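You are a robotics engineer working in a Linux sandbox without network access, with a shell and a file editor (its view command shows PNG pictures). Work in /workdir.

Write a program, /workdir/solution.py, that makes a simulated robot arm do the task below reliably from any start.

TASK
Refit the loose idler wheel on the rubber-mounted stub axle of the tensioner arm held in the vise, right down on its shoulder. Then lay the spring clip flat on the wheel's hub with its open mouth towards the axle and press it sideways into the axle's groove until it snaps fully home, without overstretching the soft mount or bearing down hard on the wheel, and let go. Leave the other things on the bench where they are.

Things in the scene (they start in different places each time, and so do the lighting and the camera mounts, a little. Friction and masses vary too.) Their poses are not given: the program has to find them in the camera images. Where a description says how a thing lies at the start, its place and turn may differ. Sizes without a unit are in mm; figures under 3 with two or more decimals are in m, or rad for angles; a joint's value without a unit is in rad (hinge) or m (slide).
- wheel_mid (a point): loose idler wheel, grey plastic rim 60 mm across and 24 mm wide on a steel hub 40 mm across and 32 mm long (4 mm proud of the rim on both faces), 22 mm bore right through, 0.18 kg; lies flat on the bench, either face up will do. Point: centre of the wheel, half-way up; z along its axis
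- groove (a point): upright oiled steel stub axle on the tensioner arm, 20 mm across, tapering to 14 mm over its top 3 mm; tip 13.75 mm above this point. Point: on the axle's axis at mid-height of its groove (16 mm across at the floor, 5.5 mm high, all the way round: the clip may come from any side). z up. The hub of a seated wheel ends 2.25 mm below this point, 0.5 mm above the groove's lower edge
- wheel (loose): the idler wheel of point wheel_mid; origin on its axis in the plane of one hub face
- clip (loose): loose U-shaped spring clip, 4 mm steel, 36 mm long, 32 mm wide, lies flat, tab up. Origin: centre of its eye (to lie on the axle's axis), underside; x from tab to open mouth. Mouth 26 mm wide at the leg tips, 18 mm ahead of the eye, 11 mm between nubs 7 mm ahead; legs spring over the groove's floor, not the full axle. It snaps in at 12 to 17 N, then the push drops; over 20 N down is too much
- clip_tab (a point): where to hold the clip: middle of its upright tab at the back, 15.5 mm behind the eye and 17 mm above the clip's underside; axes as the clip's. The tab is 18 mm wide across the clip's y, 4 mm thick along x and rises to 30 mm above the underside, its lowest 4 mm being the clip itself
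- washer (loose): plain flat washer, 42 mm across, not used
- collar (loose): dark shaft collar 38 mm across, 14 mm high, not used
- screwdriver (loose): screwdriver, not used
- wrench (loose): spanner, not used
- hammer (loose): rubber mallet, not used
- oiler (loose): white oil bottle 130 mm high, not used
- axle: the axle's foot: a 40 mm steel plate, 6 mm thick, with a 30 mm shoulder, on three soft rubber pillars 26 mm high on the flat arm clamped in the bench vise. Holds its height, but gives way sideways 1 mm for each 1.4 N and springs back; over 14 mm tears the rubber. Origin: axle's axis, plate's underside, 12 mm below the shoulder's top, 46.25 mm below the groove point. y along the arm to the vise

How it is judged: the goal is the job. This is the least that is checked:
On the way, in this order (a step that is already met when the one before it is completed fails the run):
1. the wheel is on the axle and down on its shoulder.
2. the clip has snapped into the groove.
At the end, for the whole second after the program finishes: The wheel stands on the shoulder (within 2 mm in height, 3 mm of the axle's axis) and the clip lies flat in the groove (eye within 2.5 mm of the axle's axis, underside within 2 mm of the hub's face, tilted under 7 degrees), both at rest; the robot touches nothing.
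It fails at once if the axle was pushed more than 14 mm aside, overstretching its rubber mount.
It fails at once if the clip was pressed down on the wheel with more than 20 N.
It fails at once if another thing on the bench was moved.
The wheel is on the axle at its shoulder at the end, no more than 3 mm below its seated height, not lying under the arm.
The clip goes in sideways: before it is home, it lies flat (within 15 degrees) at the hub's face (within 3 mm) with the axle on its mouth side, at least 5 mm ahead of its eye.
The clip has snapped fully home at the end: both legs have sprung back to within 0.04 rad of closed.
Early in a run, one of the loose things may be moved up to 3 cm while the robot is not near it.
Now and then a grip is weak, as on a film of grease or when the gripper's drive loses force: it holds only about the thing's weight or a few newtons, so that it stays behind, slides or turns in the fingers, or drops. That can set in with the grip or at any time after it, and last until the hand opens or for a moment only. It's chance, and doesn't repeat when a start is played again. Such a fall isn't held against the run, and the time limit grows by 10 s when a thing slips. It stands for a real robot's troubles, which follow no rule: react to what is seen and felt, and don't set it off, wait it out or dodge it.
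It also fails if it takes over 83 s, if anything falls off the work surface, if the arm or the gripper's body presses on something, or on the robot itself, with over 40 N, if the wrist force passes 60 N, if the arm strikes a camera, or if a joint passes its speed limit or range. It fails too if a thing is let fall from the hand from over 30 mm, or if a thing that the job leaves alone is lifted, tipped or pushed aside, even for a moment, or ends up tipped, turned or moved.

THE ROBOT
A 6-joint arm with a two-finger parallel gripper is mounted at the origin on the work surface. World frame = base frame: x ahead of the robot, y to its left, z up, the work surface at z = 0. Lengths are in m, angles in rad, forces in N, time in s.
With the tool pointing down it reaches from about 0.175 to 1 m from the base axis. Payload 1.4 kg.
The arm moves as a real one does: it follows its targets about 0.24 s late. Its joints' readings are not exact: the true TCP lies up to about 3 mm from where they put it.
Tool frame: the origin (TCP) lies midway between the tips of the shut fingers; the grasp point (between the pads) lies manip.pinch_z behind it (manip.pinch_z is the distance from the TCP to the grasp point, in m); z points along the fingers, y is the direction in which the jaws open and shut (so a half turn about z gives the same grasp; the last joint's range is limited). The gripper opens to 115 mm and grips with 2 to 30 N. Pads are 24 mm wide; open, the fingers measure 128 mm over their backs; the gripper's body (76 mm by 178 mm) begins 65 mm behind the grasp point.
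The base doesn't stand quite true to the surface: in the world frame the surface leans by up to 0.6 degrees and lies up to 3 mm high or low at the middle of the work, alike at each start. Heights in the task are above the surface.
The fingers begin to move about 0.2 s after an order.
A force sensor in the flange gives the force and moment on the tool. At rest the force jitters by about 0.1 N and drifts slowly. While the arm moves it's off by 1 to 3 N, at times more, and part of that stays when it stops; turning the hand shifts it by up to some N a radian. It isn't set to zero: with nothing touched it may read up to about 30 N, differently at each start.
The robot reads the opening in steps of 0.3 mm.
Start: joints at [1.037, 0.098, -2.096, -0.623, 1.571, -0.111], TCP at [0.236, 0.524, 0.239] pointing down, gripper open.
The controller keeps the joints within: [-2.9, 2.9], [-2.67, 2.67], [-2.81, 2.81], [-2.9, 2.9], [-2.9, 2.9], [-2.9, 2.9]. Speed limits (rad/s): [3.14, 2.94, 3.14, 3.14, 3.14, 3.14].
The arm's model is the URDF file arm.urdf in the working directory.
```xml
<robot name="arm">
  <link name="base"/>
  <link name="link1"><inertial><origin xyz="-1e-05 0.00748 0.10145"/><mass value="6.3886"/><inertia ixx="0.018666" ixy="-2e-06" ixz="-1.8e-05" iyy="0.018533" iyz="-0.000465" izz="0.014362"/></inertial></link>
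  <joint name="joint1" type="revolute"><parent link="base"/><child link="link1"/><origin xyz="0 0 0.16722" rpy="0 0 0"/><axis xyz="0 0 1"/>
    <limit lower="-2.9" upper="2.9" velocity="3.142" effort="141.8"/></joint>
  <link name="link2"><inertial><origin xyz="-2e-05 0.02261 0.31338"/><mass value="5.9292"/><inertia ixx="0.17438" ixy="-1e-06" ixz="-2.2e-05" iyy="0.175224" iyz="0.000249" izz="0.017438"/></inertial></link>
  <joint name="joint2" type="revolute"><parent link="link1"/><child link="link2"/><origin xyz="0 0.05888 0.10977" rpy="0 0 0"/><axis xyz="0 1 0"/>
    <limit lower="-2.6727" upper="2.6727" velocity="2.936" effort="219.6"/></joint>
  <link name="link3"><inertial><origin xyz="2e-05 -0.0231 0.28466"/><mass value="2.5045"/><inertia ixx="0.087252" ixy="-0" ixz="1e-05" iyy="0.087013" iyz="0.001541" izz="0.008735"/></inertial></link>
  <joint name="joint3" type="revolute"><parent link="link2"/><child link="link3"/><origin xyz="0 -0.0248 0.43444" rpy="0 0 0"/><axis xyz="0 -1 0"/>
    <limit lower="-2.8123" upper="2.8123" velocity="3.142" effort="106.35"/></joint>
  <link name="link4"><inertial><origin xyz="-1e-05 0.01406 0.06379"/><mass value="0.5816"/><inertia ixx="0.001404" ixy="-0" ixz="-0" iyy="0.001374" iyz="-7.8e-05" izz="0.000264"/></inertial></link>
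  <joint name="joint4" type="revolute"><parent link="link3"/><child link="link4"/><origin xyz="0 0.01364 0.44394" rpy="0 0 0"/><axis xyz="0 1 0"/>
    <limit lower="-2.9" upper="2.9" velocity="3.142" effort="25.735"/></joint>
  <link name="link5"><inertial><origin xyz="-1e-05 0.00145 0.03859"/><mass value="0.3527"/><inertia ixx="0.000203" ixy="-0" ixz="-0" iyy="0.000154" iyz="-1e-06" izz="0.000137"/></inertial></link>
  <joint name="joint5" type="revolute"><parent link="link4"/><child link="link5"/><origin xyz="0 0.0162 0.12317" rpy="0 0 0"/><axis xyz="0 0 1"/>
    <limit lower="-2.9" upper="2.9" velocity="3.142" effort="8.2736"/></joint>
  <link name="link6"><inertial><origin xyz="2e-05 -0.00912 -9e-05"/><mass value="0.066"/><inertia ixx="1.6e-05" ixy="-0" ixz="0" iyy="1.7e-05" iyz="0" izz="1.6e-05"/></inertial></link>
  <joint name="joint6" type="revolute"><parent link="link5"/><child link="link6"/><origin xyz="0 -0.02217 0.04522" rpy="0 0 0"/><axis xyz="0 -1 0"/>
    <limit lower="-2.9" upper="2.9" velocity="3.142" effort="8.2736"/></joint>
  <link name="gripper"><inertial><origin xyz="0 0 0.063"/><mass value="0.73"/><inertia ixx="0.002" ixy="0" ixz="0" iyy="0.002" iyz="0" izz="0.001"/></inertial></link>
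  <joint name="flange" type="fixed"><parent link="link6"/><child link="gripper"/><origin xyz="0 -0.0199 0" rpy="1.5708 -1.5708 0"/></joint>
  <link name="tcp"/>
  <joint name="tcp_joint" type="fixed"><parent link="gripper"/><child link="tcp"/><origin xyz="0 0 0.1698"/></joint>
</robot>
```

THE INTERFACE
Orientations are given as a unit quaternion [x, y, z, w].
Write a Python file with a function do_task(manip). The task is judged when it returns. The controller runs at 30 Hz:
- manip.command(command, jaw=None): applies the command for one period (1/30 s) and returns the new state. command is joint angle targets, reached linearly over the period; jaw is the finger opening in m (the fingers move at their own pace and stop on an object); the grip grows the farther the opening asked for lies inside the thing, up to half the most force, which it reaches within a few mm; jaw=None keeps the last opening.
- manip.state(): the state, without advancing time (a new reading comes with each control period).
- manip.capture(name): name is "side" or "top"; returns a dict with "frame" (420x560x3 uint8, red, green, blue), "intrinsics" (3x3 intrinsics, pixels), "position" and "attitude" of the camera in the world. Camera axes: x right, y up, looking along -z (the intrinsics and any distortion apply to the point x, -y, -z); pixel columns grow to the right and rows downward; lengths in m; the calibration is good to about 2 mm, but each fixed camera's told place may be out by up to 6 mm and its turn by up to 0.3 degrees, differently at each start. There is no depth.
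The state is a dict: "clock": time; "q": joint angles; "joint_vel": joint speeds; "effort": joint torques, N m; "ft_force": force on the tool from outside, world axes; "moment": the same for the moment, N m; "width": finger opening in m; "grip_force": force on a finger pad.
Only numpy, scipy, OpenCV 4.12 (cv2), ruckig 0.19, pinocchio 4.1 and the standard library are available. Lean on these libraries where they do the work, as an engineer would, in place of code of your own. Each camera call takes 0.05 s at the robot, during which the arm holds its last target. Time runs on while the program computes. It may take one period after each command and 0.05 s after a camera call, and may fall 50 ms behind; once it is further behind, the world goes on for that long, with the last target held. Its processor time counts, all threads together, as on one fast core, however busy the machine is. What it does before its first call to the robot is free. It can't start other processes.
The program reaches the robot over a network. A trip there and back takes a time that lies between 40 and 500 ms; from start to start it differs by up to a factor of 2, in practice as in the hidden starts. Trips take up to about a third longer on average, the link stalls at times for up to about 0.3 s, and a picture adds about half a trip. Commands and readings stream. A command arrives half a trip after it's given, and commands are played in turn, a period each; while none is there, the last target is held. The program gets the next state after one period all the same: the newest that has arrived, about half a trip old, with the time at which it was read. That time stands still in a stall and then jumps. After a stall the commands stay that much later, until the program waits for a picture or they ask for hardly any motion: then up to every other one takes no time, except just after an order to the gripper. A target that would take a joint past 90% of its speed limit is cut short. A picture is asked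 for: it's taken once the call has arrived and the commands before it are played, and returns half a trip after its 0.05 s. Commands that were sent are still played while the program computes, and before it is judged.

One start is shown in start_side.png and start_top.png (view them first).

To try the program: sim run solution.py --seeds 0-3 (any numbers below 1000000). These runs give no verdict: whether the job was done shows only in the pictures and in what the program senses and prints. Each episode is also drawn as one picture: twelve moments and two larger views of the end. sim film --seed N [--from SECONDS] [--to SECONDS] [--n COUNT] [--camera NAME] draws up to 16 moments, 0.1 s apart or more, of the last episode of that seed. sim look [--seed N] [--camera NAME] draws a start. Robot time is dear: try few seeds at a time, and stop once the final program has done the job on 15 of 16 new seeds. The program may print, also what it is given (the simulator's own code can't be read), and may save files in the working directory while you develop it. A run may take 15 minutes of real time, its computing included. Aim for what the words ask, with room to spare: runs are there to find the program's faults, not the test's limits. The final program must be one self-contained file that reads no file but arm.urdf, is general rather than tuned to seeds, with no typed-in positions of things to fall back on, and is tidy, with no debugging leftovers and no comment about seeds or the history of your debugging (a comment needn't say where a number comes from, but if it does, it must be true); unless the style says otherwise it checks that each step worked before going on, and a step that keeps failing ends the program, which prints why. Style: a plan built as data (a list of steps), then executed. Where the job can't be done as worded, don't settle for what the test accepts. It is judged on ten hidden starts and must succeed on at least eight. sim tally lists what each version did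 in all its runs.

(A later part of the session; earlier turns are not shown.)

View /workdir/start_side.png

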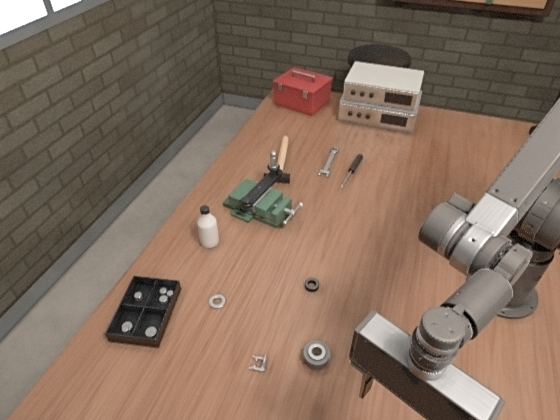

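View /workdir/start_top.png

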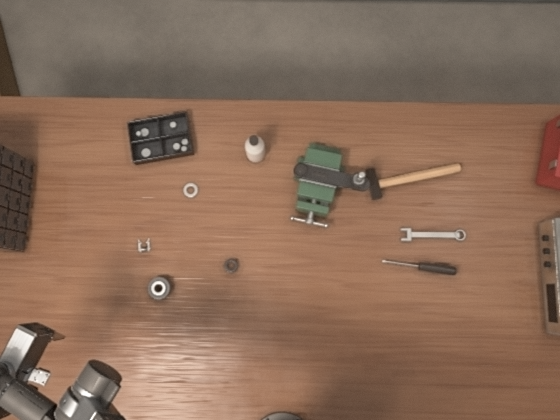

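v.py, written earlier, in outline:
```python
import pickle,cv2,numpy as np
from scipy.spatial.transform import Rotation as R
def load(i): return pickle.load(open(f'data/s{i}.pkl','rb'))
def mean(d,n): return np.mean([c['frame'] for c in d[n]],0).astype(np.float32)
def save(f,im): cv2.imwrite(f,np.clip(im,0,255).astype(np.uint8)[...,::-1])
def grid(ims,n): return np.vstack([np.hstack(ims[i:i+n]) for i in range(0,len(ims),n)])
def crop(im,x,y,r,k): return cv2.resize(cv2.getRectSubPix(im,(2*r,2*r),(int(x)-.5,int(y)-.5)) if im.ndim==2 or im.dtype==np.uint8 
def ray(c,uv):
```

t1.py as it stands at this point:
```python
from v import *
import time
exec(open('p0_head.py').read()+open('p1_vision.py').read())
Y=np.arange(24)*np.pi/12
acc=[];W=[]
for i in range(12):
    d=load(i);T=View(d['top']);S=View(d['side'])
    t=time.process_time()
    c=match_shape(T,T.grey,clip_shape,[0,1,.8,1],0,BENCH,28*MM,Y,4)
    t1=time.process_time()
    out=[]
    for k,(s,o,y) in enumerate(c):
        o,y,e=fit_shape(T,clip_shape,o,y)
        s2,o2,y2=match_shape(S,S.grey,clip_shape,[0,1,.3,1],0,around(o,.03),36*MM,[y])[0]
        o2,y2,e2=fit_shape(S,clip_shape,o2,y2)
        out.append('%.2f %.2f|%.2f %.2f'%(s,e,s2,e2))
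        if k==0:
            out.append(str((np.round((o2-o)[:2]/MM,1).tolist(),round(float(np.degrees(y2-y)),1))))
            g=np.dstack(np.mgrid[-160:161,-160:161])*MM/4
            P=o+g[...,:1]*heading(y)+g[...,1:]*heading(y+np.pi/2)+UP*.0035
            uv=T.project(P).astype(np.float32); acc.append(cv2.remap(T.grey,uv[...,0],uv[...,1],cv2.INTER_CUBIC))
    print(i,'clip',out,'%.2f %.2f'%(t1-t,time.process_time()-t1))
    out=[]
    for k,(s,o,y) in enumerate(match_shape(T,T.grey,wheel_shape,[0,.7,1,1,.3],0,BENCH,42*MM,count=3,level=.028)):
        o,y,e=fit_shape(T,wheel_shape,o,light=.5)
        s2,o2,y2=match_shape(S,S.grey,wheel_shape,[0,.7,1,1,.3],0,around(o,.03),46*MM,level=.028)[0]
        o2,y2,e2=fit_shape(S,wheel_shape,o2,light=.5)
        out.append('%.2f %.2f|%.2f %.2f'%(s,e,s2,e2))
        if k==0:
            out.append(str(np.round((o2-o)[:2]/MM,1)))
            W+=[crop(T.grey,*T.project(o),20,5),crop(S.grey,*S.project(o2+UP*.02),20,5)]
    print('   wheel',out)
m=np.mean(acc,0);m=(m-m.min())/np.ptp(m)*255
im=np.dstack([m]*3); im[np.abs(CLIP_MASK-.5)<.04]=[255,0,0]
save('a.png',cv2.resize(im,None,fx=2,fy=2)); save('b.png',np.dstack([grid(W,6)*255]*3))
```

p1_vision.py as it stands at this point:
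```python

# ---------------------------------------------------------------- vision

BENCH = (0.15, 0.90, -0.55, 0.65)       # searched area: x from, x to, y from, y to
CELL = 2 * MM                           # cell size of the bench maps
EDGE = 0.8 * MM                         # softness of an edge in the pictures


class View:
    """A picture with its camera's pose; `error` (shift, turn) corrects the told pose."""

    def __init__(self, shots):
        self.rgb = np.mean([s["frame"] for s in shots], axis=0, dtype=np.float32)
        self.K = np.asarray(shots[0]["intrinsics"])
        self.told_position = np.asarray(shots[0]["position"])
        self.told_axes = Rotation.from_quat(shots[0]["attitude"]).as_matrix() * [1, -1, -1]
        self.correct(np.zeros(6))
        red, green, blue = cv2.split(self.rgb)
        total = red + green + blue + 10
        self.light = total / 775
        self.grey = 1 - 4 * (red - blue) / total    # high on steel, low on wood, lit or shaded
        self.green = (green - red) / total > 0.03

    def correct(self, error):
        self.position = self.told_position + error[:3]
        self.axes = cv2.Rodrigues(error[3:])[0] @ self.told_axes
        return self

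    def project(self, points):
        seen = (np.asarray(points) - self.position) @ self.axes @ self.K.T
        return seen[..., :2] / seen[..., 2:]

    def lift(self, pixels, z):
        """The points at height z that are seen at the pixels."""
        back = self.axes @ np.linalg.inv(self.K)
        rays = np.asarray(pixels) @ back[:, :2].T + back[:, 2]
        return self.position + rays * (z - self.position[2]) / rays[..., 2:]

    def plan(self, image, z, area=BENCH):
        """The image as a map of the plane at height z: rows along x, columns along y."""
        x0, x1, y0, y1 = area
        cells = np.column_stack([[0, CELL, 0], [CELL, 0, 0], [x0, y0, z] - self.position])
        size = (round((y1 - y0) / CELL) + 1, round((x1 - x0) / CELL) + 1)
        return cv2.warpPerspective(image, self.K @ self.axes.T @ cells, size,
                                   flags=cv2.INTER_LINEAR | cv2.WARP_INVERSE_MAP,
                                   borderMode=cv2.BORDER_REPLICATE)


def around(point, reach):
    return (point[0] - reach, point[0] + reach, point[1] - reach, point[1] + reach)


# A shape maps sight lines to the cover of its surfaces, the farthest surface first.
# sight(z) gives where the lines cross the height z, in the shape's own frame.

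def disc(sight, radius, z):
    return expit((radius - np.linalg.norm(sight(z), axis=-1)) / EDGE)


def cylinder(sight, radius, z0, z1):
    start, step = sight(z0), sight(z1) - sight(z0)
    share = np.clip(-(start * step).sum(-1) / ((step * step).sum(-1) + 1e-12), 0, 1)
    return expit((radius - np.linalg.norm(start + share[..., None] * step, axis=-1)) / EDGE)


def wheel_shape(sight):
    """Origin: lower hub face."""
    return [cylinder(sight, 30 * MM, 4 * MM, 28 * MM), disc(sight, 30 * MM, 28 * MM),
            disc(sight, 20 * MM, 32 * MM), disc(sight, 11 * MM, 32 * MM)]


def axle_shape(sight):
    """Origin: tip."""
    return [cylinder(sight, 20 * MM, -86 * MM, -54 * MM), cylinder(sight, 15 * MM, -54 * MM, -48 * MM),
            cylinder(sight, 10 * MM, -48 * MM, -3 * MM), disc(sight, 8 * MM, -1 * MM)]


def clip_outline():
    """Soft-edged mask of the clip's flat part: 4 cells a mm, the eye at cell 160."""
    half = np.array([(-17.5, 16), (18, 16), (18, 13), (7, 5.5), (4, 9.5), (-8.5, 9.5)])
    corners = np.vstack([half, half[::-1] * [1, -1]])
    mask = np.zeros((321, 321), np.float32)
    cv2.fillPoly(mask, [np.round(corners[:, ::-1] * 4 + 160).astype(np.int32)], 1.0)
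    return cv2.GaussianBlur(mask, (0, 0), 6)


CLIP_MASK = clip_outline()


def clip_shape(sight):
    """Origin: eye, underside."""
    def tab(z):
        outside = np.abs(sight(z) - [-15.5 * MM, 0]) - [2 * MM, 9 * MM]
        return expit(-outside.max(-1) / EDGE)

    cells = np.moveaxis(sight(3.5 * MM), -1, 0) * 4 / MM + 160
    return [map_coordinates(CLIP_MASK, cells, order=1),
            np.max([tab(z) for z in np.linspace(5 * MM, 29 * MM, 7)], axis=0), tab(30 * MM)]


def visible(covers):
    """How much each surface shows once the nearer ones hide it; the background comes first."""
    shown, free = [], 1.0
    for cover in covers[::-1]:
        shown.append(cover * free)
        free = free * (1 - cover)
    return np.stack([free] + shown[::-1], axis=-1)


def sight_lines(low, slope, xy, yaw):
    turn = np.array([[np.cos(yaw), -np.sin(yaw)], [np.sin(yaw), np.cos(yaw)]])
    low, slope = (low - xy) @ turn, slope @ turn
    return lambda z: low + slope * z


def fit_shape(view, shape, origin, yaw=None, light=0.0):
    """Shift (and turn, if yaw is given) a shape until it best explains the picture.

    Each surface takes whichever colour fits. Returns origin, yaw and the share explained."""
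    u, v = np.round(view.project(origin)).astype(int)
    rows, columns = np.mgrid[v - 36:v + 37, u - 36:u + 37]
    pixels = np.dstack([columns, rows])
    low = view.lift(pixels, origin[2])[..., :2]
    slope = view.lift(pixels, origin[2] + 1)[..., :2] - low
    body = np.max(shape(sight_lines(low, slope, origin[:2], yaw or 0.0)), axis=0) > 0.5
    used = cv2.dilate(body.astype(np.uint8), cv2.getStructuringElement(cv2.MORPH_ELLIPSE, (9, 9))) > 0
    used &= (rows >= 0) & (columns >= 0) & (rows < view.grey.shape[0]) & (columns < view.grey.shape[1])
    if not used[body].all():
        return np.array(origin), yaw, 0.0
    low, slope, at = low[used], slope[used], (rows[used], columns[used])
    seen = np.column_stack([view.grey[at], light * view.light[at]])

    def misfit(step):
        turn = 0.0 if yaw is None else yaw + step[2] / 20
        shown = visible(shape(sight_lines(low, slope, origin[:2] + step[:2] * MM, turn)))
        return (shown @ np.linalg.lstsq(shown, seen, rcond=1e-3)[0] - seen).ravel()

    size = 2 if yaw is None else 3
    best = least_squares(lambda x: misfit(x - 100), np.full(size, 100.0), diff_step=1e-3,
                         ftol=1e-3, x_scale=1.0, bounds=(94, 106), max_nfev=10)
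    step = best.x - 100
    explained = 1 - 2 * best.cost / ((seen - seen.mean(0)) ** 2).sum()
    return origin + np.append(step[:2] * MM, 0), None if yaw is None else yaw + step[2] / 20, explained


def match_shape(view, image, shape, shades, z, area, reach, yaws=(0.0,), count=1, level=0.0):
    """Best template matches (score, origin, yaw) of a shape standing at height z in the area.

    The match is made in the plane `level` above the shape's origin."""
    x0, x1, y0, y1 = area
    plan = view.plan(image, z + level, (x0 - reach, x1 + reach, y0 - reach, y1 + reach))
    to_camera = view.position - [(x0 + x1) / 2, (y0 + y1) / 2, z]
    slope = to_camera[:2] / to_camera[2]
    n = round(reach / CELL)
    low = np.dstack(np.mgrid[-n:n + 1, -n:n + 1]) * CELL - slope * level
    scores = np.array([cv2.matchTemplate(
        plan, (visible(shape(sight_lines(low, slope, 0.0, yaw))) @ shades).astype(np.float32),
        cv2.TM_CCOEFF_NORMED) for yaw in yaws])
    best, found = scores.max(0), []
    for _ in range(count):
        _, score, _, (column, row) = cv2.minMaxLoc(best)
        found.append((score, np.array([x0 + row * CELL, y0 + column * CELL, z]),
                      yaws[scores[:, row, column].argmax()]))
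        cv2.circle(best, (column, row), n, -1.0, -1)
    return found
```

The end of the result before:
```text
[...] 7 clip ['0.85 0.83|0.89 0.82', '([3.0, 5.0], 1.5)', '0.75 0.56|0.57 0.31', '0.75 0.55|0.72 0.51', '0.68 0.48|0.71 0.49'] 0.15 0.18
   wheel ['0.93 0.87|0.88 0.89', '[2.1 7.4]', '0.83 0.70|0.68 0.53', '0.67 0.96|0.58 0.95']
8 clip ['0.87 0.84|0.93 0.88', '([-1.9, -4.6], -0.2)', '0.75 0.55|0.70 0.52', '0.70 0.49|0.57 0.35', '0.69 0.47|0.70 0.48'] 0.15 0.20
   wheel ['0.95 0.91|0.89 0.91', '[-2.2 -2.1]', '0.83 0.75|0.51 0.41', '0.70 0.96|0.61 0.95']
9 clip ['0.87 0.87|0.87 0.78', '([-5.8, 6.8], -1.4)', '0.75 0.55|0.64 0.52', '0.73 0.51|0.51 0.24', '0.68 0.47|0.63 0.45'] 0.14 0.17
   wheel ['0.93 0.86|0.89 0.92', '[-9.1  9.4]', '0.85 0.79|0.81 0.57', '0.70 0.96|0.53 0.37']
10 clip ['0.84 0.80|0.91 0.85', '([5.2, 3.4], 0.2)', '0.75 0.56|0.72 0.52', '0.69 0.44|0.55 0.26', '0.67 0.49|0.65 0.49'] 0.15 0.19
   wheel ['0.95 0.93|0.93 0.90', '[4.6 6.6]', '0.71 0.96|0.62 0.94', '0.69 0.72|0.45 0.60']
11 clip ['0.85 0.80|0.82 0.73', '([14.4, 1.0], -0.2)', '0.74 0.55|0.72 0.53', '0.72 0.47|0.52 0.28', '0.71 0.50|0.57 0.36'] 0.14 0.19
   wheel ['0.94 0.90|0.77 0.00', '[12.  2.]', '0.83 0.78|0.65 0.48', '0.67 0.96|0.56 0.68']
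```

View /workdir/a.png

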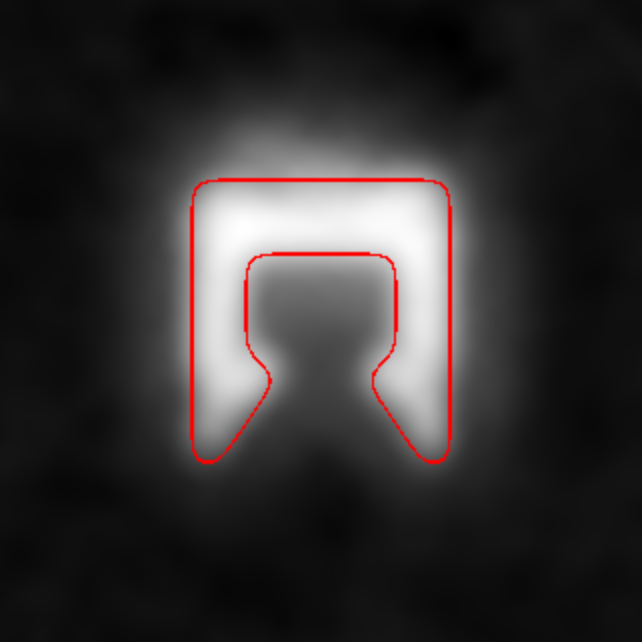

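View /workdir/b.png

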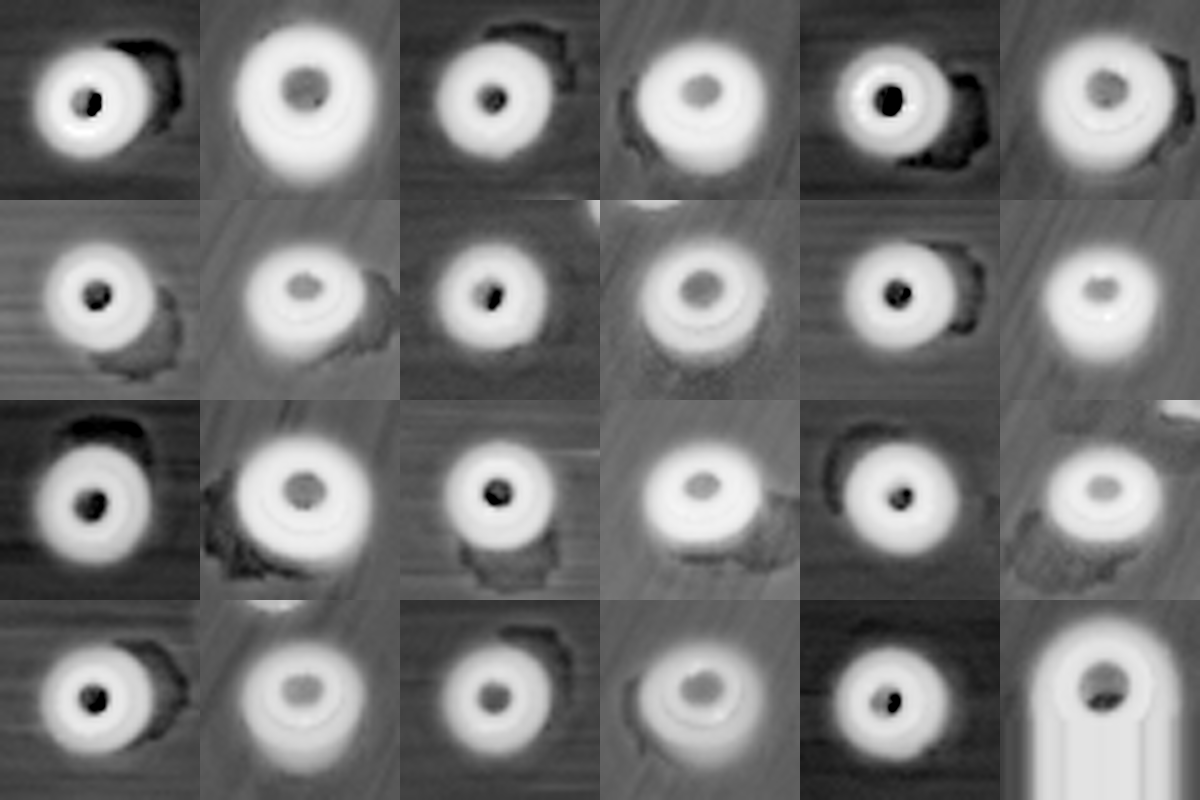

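```bash
cd /workdir; python3 - <<'E'
s=open('p1_vision.py').read()
s=s.replace("""        self.grey = 1 - 4 * (red - blue) / total    # high on steel, low on wood, lit or shaded
""","""        grey = 1 - 4 * (red - blue) / total         # high on steel, low on wood, lower in shadow
        wood = cv2.medianBlur((np.clip(grey, 0, 0.5) * 255).astype(np.uint8), 51) / np.float32(255)
        self.grey = np.clip(grey, wood, 1)
""")
s+='''
def find_axle(top, side):
    """The pixel of the axle's tip in each view."""
    _, _, stats, centres = cv2.connectedComponentsWithStats(cv2.morphologyEx(
        top.plan(top.green.astype(np.uint8), 50 * MM), cv2.MORPH_CLOSE, np.ones((35, 35))))
    if len(stats) < 2:
        raise StepFailed("the vise is not to be seen")
    column, row = centres[1 + stats[1:, cv2.CC_STAT_AREA].argmax()]
    vise = (BENCH[0] + row * CELL, BENCH[2] + column * CELL)

    # From above, the axle is a bright spot with the dark arm all round it.
    level, area = 0.1, around(vise, 0.16)
    light, grey = top.plan(top.light, level, area), top.plan(top.grey, level, area)
    radius = np.hypot(*np.mgrid[-11:12, -11:12]) * CELL
    spot, ring = radius < 13 * MM, (radius > 17 * MM) & (radius < 22 * MM)
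    inside, outside, steel = (cv2.filter2D(image, -1, part / part.sum())
                              for image, part in ((light, spot), (light, ring), (grey, spot | ring)))
    _, contrast, _, (column, row) = cv2.minMaxLoc((inside - outside) / (inside + outside) * steel ** 2)
    pixel = top.project([area[0] + row * CELL, area[2] + column * CELL, level])

    # The side view tells how far along that line of sight it stands.
    found = []
    for z in np.arange(0.08, 0.22, 0.01):
        shoulder = top.lift(pixel, z - 40 * MM)
        found += match_shape(side, side.light + 0.3 * side.grey, axle_shape, [0.68, 0.4, 0.6, 0.68, 0.95],
                             z, around(shoulder, 16 * MM), 90 * MM, level=-35 * MM)
    score, tip, _ = max(found, key=lambda match: match[0])
    in_side, _, e2 = fit_shape(side, axle_shape, tip, light=1.0)
    shoulder = top.lift(pixel, tip[2] - 40 * MM)
    in_top, _, e1 = fit_shape(top, lambda sight: axle_shape(sight)[1:], shoulder + 40 * MM * UP, light=10.0, margin=2)
    print(contrast, score, e1, e2, np.hypot(*(tip[:2]-vise)))
    return top.project(in_top), side.project(in_side)

'''
s=s.replace("light=0.0):","light=0.0, margin=4):").replace("""    used = cv2.dilate(body.astype(np.uint8), cv2.getStructuringElement(cv2.MORPH_ELLIPSE, (9, 9))) > 0
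""","""    border = cv2.getStructuringElement(cv2.MORPH_ELLIPSE, (2 * margin + 1, 2 * margin + 1))
    used = cv2.dilate(body.astype(np.uint8), border) > 0
""")
open('p1_vision.py','w').write(s)
E
cat > t2.py <<'E'
from v import *
import time
exec(open('p0_head.py').read()+open('p1_vision.py').read())
W=[]
for i in range(12):
    d=load(i);t=time.process_time();T=View(d['top']);S=View(d['side']);t1=time.process_time()
    a,b=find_axle(T,S); print(i,tri(d,a,b),t1-t,time.process_time()-t1)
    for V,p in((T,a),(S,b)):
        im=crop(V.rgb,*p,20,6).copy(); q=(p-np.floor(p)+20.5)*6; cv2.circle(im,tuple(q.astype(int)),3,(255,0,0),-1); W.append(im)
    # edge straightness
    for V in (T,S):
        m=V.plan(V.grey,0,(.82,1.1,-.7,.7)); g=cv2.Sobel(cv2.GaussianBlur(m,(0,0),1.5),-1,0,1)
        r=g.argmax(0); c=np.arange(len(r)); P=np.c_[.82+r*CELL,-.7+c*CELL,0*c]; uv=V.project(P)
        ok=(uv[:,0]>5)&(uv[:,0]<555)&(uv[:,1]<415)&(np.abs(r-np.median(r))<8)
        n=(uv[ok]-V.K[:2,2])/V.K[0,0]
        def f(k):
            u=n*(1-k[0]*(n**2).sum(1,keepdims=True)); return (u[:,1]-k[1]-k[2]*u[:,0])*V.K[0,0]
        o=least_squares(f,[0,*np.polyfit(n[:,0],n[:,1],1)[::-1]],loss='soft_l1',f_scale=.3); print('   k1',o.x[0].round(3),np.median(abs(o.fun)).round(2),ok.sum())
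save('a.png',grid(W,6))
E
OMP_NUM_THREADS=1 python3 t2.py
```

View /workdir/a.png

```text
0.24739952385425568 0.7150067090988159 0.8508719513065319 0.485539150766674 0.0992975326984515
0 (array([ 0.48291818, -0.04960287,  0.13717721]), np.float64(0.0016164898944704483)) 0.05248548900000005 0.12287120699999998
   k1 -0.034 0.29 701
   k1 -0.031 0.3 683
0.16595320403575897 0.7009550929069519 0.8132897104289984 0.5074386526923707 0.11961605243444547
1 (array([0.68138732, 0.00105385, 0.14684218]), np.float64(0.0009304584482056159)) 0.03953533900000006 0.115517863
   k1 -0.005 0.22 701
   k1 -0.018 0.13 642
0.1946261078119278 0.5831058025360107 0.8089698639807311 0.3455082652881729 0.10192153844992724
2 (array([ 0.42391168, -0.15408316,  0.13501414]), np.float64(0.0033571304865689417)) 0.029984679000000014 0.11620405200000006
   k1 0.015 0.24 701
   k1 -0.033 0.46 690
0.16549329459667206 0.47677552700042725 0.7755736243335198 0.37504800764904345 0.1248688621595878
3 (array([ 0.58403004, -0.21218663,  0.13990352]), np.float64(0.0014576570842470301)) 0.028375291999999996 0.12115098700000004
   k1 0.02 0.14 680
   k1 -0.029 0.23 682
0.16126321256160736 0.597040057182312 0.7886642007855157 0.3543794176446039 0.12955340213477567
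4 (array([ 0.6277897 , -0.24234856,  0.14183834]), np.float64(0.0015185010550043837)) 0.02206572600000012 0.10553526099999999
   k1 -0.0 0.18 701
   k1 -0.032 0.2 669
0.18913698196411133 0.5139290690422058 0.8018979830352534 0.36808086670836415 0.10189254828458023
5 (array([ 0.68074517, -0.0984587 ,  0.1440493 ]), np.float64(0.0012094922275039898)) 0.028449766000000043 0.1023018710000001
   k1 -0.034 0.24 701
   k1 -0.001 0.32 650
0.14001455903053284 0.6478370428085327 0.7947099617769575 0.4531385638399057 0.11600000000000016
6 (array([ 0.64075525, -0.24463209,  0.14450867]), np.float64(0.0006702365151057195)) 0.023336581000000134 0.12113571700000003
   k1 0.004 0.16 701
   k1 -0.027 0.12 692
0.17231082916259766 0.6760028600692749 0.7670557778683625 0.47717730699047434 0.11098933336227357
7 (array([ 0.5273454 , -0.07187028,  0.13785259]), np.float64(0.0007031753972866013)) 0.025046582000000095 0.1229953829999999
   k1 -0.025 0.38 666
   k1 0.036 0.32 676
0.2161787450313568 0.6847557425498962 0.8029207823711331 0.5797532135010737 0.12083045973594547
8 (array([ 0.57018908, -0.08663186,  0.1501759 ]), np.float64(0.0013423048042905139)) 0.029638880000000256 0.10852056399999999
   k1 -0.021 0.16 701
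   k1 -0.028 0.35 666
0.18382388353347778 0.7537766098976135 0.8621343922166118 0.45567980177174205 0.11755601304281464
9 (array([ 0.50298415, -0.21904871,  0.13219971]), np.float64(0.0027063487416961146)) 0.02117790399999997 0.1081557150000001
   k1 -0.028 0.27 701
   k1 -0.0 0.44 701
0.1693560630083084 0.5040032863616943 0.7561682436624486 0.4482863612558342 0.11485643212288987
10 (array([ 0.65075306, -0.07637951,  0.14377636]), np.float64(0.0075545714223777295)) 0.026264368000000093 0.09848316699999993
   k1 -0.017 0.23 675
   k1 -0.017 0.1 609
0.15966032445430756 0.7228875160217285 0.8491905965766873 0.503694275083171 0.10493807697875934
11 (array([ 0.54484126, -0.22768534,  0.14323487]), np.float64(0.014029650417092856)) 0.026594689000000393 0.11438500199999968
   k1 -0.006 0.15 701
   k1 -0.04 0.6 661
```

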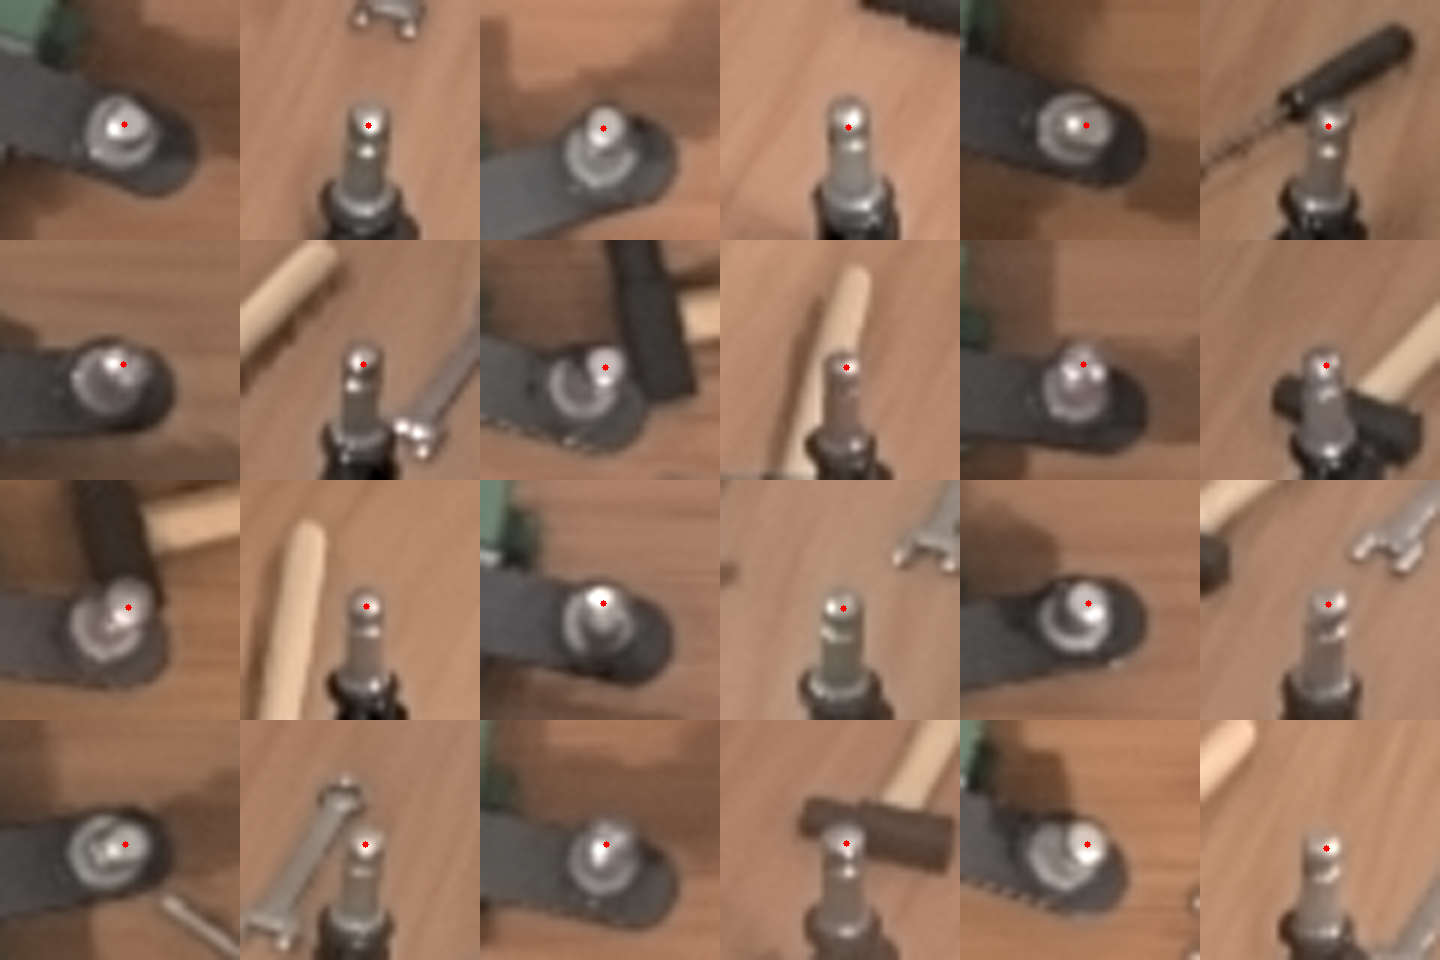

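```bash
cd /workdir; cat > p2_arm.py <<'E'

# ---------------------------------------------------------------- arm

class Arm:
    """Moves the downward-pointing tool. Its yaw is the heading of the tool's x axis."""

    def __init__(self, manip):
        self.model = pin.buildModelFromUrdf("arm.urdf")
        self.data = self.model.createData()
        self.tcp = self.model.getFrameId("tcp")
        self.manip = manip
        self.states = [manip.state()]
        self.q = np.array(self.states[0]["q"])
        self.jaw = self.states[0]["width"]
        pose = self.pose(self.q)
        self.planner, self.motion = ruckig.Ruckig(4, DT), ruckig.InputParameter(4)
        self.motion.synchronization = ruckig.Synchronization.Phase
        self.aim(pose.translation, np.arctan2(pose.rotation[1, 0], pose.rotation[0, 0]))

    def pose(self, q):
        pin.framesForwardKinematics(self.model, self.data, np.asarray(q))
        return self.data.oMf[self.tcp].copy()

    def joints(self, position, yaw, q):
        goal = pin.SE3(pin.rpy.rpyToMatrix(np.pi, 0.0, yaw), np.asarray(position))
        for _ in range(30):
            error = pin.log6(self.pose(q).actInv(goal)).vector
            if np.linalg.norm(error) < 1e-6:
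                return q
            jacobian = pin.computeFrameJacobian(self.model, self.data, q, self.tcp)
            step = np.linalg.solve(jacobian.T @ jacobian + 1e-6 * np.eye(6), jacobian.T @ error)
            q = q + step * min(1.0, 0.4 / np.abs(step).max())
        raise StepFailed(f"{np.round(position, 3)} is out of reach")

    @property
    def position(self):
        return self.pose(self.states[-1]["q"]).translation

    def read(self, key, periods=1):
        return np.mean([state[key] for state in self.states[-periods:]], axis=0)

    def aim(self, position, yaw):
        self.target, self.yaw = np.array(position), yaw
        self.motion.current_position = [*position, yaw]
        self.motion.current_velocity = self.motion.current_acceleration = [0.0] * 4

    def tick(self):
        """Command the target for one period. True if a new reading came."""
        self.q = self.joints(self.target, self.yaw, self.q)
        state = self.manip.command(self.q, jaw=self.jaw)
        fresh = state["clock"] > self.states[-1]["clock"]
        if fresh:
            self.states.append(state)
        return fresh

    def hold(self, seconds):
        readings = 0
        while readings < round(seconds / DT):
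            readings += self.tick()

    def move(self, position, yaw=None, speed=0.55, blend=0.0):
        """Move in a line; with `blend`, hand over to the next move that far from the end."""
        self.motion.target_position = [*position, self.yaw if yaw is None else yaw]
        self.motion.max_velocity = [speed] * 3 + [1.8]
        self.motion.max_acceleration = [1.5] * 3 + [7.0]
        self.motion.max_jerk = [10.0] * 3 + [50.0]
        output, result = ruckig.OutputParameter(4), ruckig.Result.Working
        while result == ruckig.Result.Working:
            result = self.planner.update(self.motion, output)
            output.pass_to_input(self.motion)
            self.target, self.yaw = np.array(output.new_position[:3]), output.new_position[3]
            self.tick()
            if np.linalg.norm(self.target - position) < blend:
                break

E
cat > logwrap.py <<'E'

import pickle as _pk
_do=do_task
class _M:
    def __init__(s,m): s.m=m; s.pinch_z=m.pinch_z; s.log=[]; s.pics=[]
    def state(s): return s.m.state()
    def command(s,q,jaw=None):
        st=s.m.command(q,jaw=jaw); s.log.append((np.array(q),jaw,st)); return st
    def capture(s,n):
        c=s.m.capture(n); s.pics.append((n,len(s.log),c)); return c
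def do_task(manip):
    m=_M(manip)
    try: _do(m)
    finally:
        key='%.5f'%[c for n,_,c in m.pics if n=='top'][0]['position'][0]
        _pk.dump((m.log,m.pics),open('data/k_%s.pkl'%key,'wb')); print('KEY',key)
E
cat > run.sh <<'E'
#!/bin/bash
# usage: run.sh program seeds
sim run $1 --seeds $2 > last.log; cat last.log >> all.log
python3 - <<'P'
import re,os
for l in open('last.log'):
    m=re.match(r'seed (\d+)',l)
    if m: s=m[1]
    m=re.search(r'KEY (\S+)',l)
    if m: os.rename(f'data/k_{m[1]}.pkl',f'data/r{s}.pkl')
    else: print(l,end='')
P
E
chmod +x run.sh
cat > plot.py <<'E'
import sys,pickle,numpy as np,cv2,pinocchio as pin
M=pin.buildModelFromUrdf('arm.urdf');D=M.createData();F=M.getFrameId('tcp')
def fk(q): pin.framesForwardKinematics(M,D,q); return D.oMf[F].translation.copy()
def get(s):
    log,pics=pickle.load(open(f'data/r{s}.pkl','rb'))
    g=lambda k:np.array([l[2][k] for l in log])
    return dict(t=g('clock'),c=np.array([fk(l[0]) for l in log])*1e3,p=np.array([fk(l[2]['q']) for l in log])*1e3,f=g('ft_force'),m=g('moment'),w=g('width')*1e3,j=np.array([l[1] for l in log])*1e3,g=g('grip_force'),q=g('q'),qc=np.array([l[0] for l in log]),pics=pics)
if __name__=='__main__':
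    d=get(sys.argv[1]);t=d['t'];a,b=(map(float,sys.argv[2:4]) if len(sys.argv)>2 else (0,t[-1]));k=(t>=a)&(t<=b);t=t[k]
    rows=[('x',np.c_[d['c'][k,0],d['p'][k,0]]),('y',np.c_[d['c'][k,1],d['p'][k,1]]),('z',np.c_[d['c'][k,2],d['p'][k,2]]),('f',d['f'][k]-d['f'][k][0]),('m',d['m'][k]-d['m'][k][0]),('jaw,w,grip',np.c_[d['j'][k],d['w'][k],d['g'][k]])]
    out=[]
    for n,v in rows:
        H=300 if n=='f' else 150;im=np.full((H,1500,3),255,np.uint8);lo,hi=v.min(),v.max()+1e-6
        X=lambda t:70+(t-a)/(b-a)*1420;Y=lambda v:H-15-(v-lo)/(hi-lo)*(H-25)
        st=10**np.floor(np.log10((hi-lo)/2)); st*= 5 if (hi-lo)/st>H/12 else 2 if (hi-lo)/st>H/25 else 1
        for y in np.arange(np.ceil(lo/st)*st,hi,st): cv2.line(im,(70,int(Y(y))),(1499,int(Y(y))),(225,)*3);cv2.putText(im,'%g'%round(y,4),(5,int(Y(y))+4),0,.4,(0,0,0))
        for x in np.arange(np.ceil(a),b,1 if b-a<35 else 2): cv2.line(im,(int(X(x)),0),(int(X(x)),H),(225,)*3);cv2.putText(im,'%g'%x,(int(X(x)),H-2),0,.4,(0,0,0))
        for i in range(v.shape[1]): cv2.polylines(im,[np.c_[X(t),Y(v[:,i])].astype(np.int32)],0,[(0,0,255),(0,150,0),(255,0,0)][i],1,cv2.LINE_AA)
        cv2.putText(im,n,(75,15),0,.5,(0,0,0));im[-1]=0;out.append(im)
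    cv2.imwrite(sys.argv[4] if len(sys.argv)>4 else 'a.png',np.vstack(out))
E
cat > e1.py <<'E'
def do_task(manip):
    arm=Arm(manip); print(arm.yaw)
    T,S=[View([manip.capture(n)]) for n in CAMERAS]
    a,b=find_axle(T,S)
    tip=least_squares(lambda p:np.r_[T.project(p)-a,S.project(p)-b],T.lift(a,.1)).x; print(tip)
    arm.jaw=.06
    arm.move(tip+.05*UP, arm.yaw-1.0); arm.hold(1)
    arm.move(tip-.025*UP,speed=.15); arm.hold(1.2)
    for k in range(3):
        f0=arm.read('ft_force',6); side=heading(arm.yaw+np.pi/2)
        while arm.jaw>.017:
            arm.jaw-=.04*DT; arm.tick()
        arm.hold(1)
        f=arm.read('ft_force',6)-f0; print(f,f@side/1.4,arm.read('width'),arm.read('grip_force'))
        arm.jaw=.05; arm.hold(.7)
        arm.move(arm.target+side*(f@side)/1400, arm.yaw+np.pi/2*(-1)**k); arm.hold(1.2)
    p=arm.target.copy(); p[2]=tip[2]+.015
    arm.move(p); arm.jaw=0; arm.hold(1.5)
    f0=arm.read('ft_force',6)
    while arm.read('ft_force')[2]-f0[2]<4 and arm.target[2]>tip[2]-.015:
        arm.aim(arm.target-UP*.005*DT,arm.yaw); arm.tick()
    print(arm.position,arm.target)
    arm.aim(arm.position*UP+arm.target*(1-UP),arm.yaw); arm.hold(1)
    arm.move(arm.target+.002*UP,speed=.001)
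    arm.move(arm.target+.03*UP); arm.hold(.5)
E
cat p0_head.py p1_vision.py p2_arm.py e1.py logwrap.py > exp.py; ./run.sh exp.py 0; python3 plot.py 0; python3 plot.py 0 18.5 27 b.png
```

View /workdir/a.png

```text
seed 0: ran (28.3 s)
  peaks (forces smoothed over 0.04 s; joint_speed as a share of its limit): {'wrist_N': 13.09, 'joint_speed': 0.57}
  printed:
    1.148004954231266
    0.24740132689476013 0.7157507538795471 0.8526613622102297 0.48259404580268805 0.09929753269845154
    [ 0.48296575 -0.049568    0.1373343 ]
    [ 0.34579748 -1.8912135  -0.88916961] -1.372521730109714 0.019802999999999998 15.003137290477753
    [ 1.28676714  0.1533359  -1.44925932] -0.9252220975711931 0.019802999999999998 14.994395971298218
    [ 0.19425954 -0.42077238  0.09191959] -0.31772764520326224 0.019802999999999998 15.001043826341629
    [ 0.48648949 -0.05166771  0.1536903 ] [ 0.48413011 -0.05110333  0.14950097]
seed 0 drawn, picture: /workdir/pics/film_13_0.png
1 run
```

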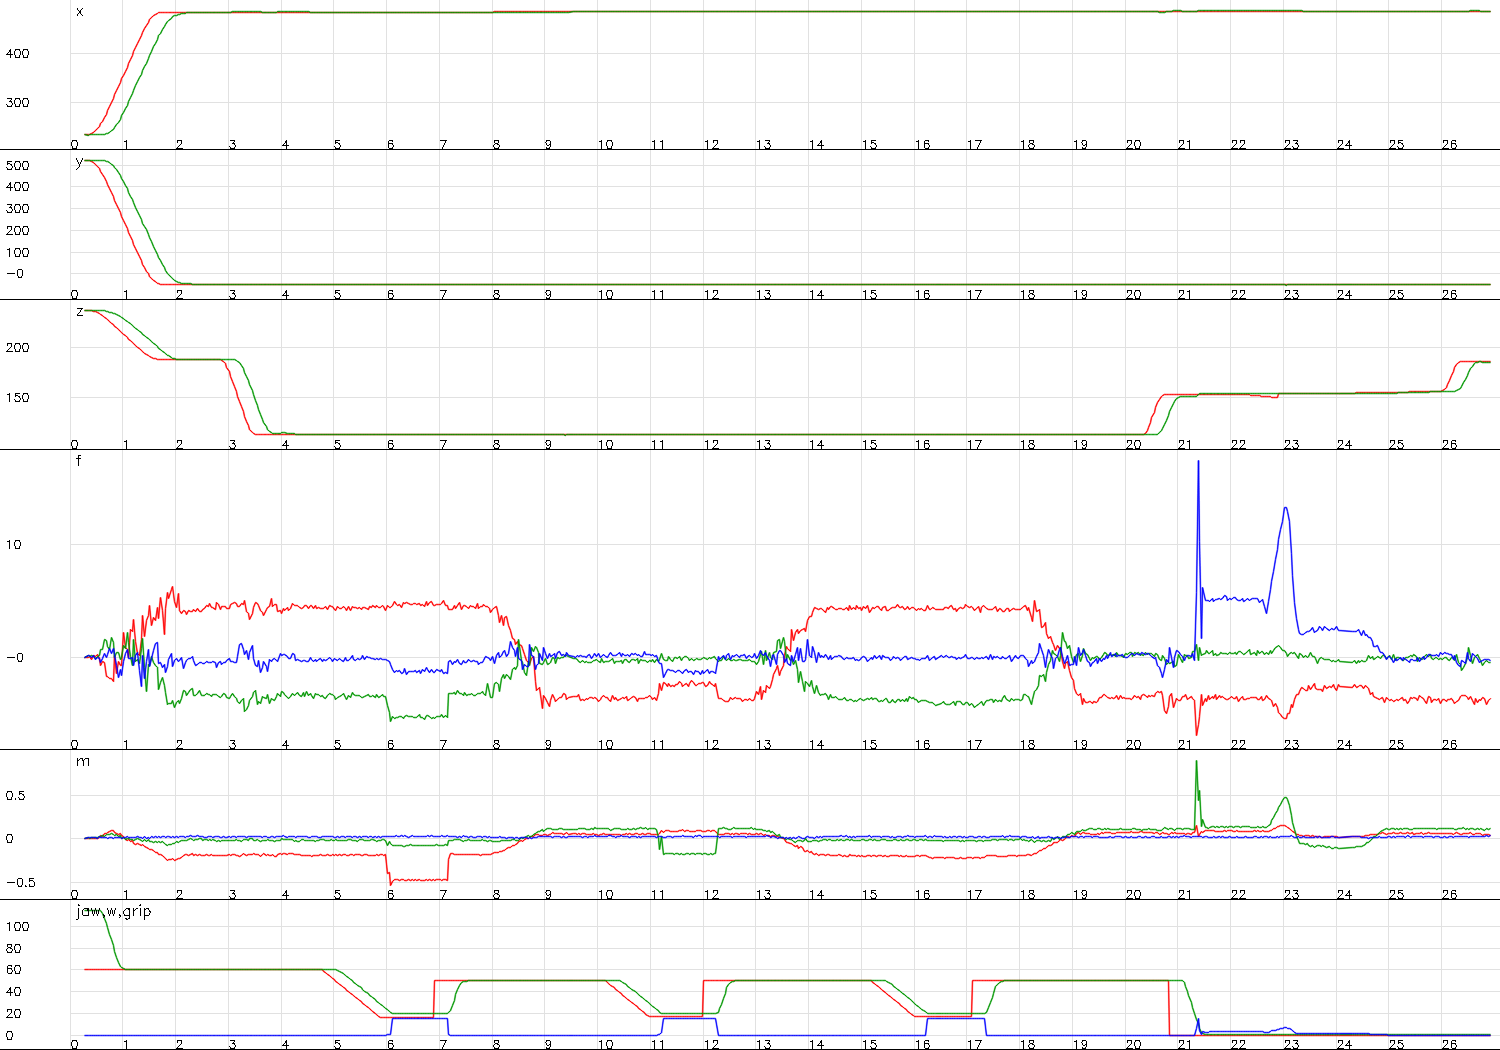

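```bash
cd /workdir; sim film --seed 0 --from 19.5 --to 23 --n 4 --camera side; python3 plot.py 0 19.5 27 b.png
```

View /workdir/pics/film_13_0.png

View /workdir/b.png

```text
picture: /workdir/pics/part_0_0.png
```

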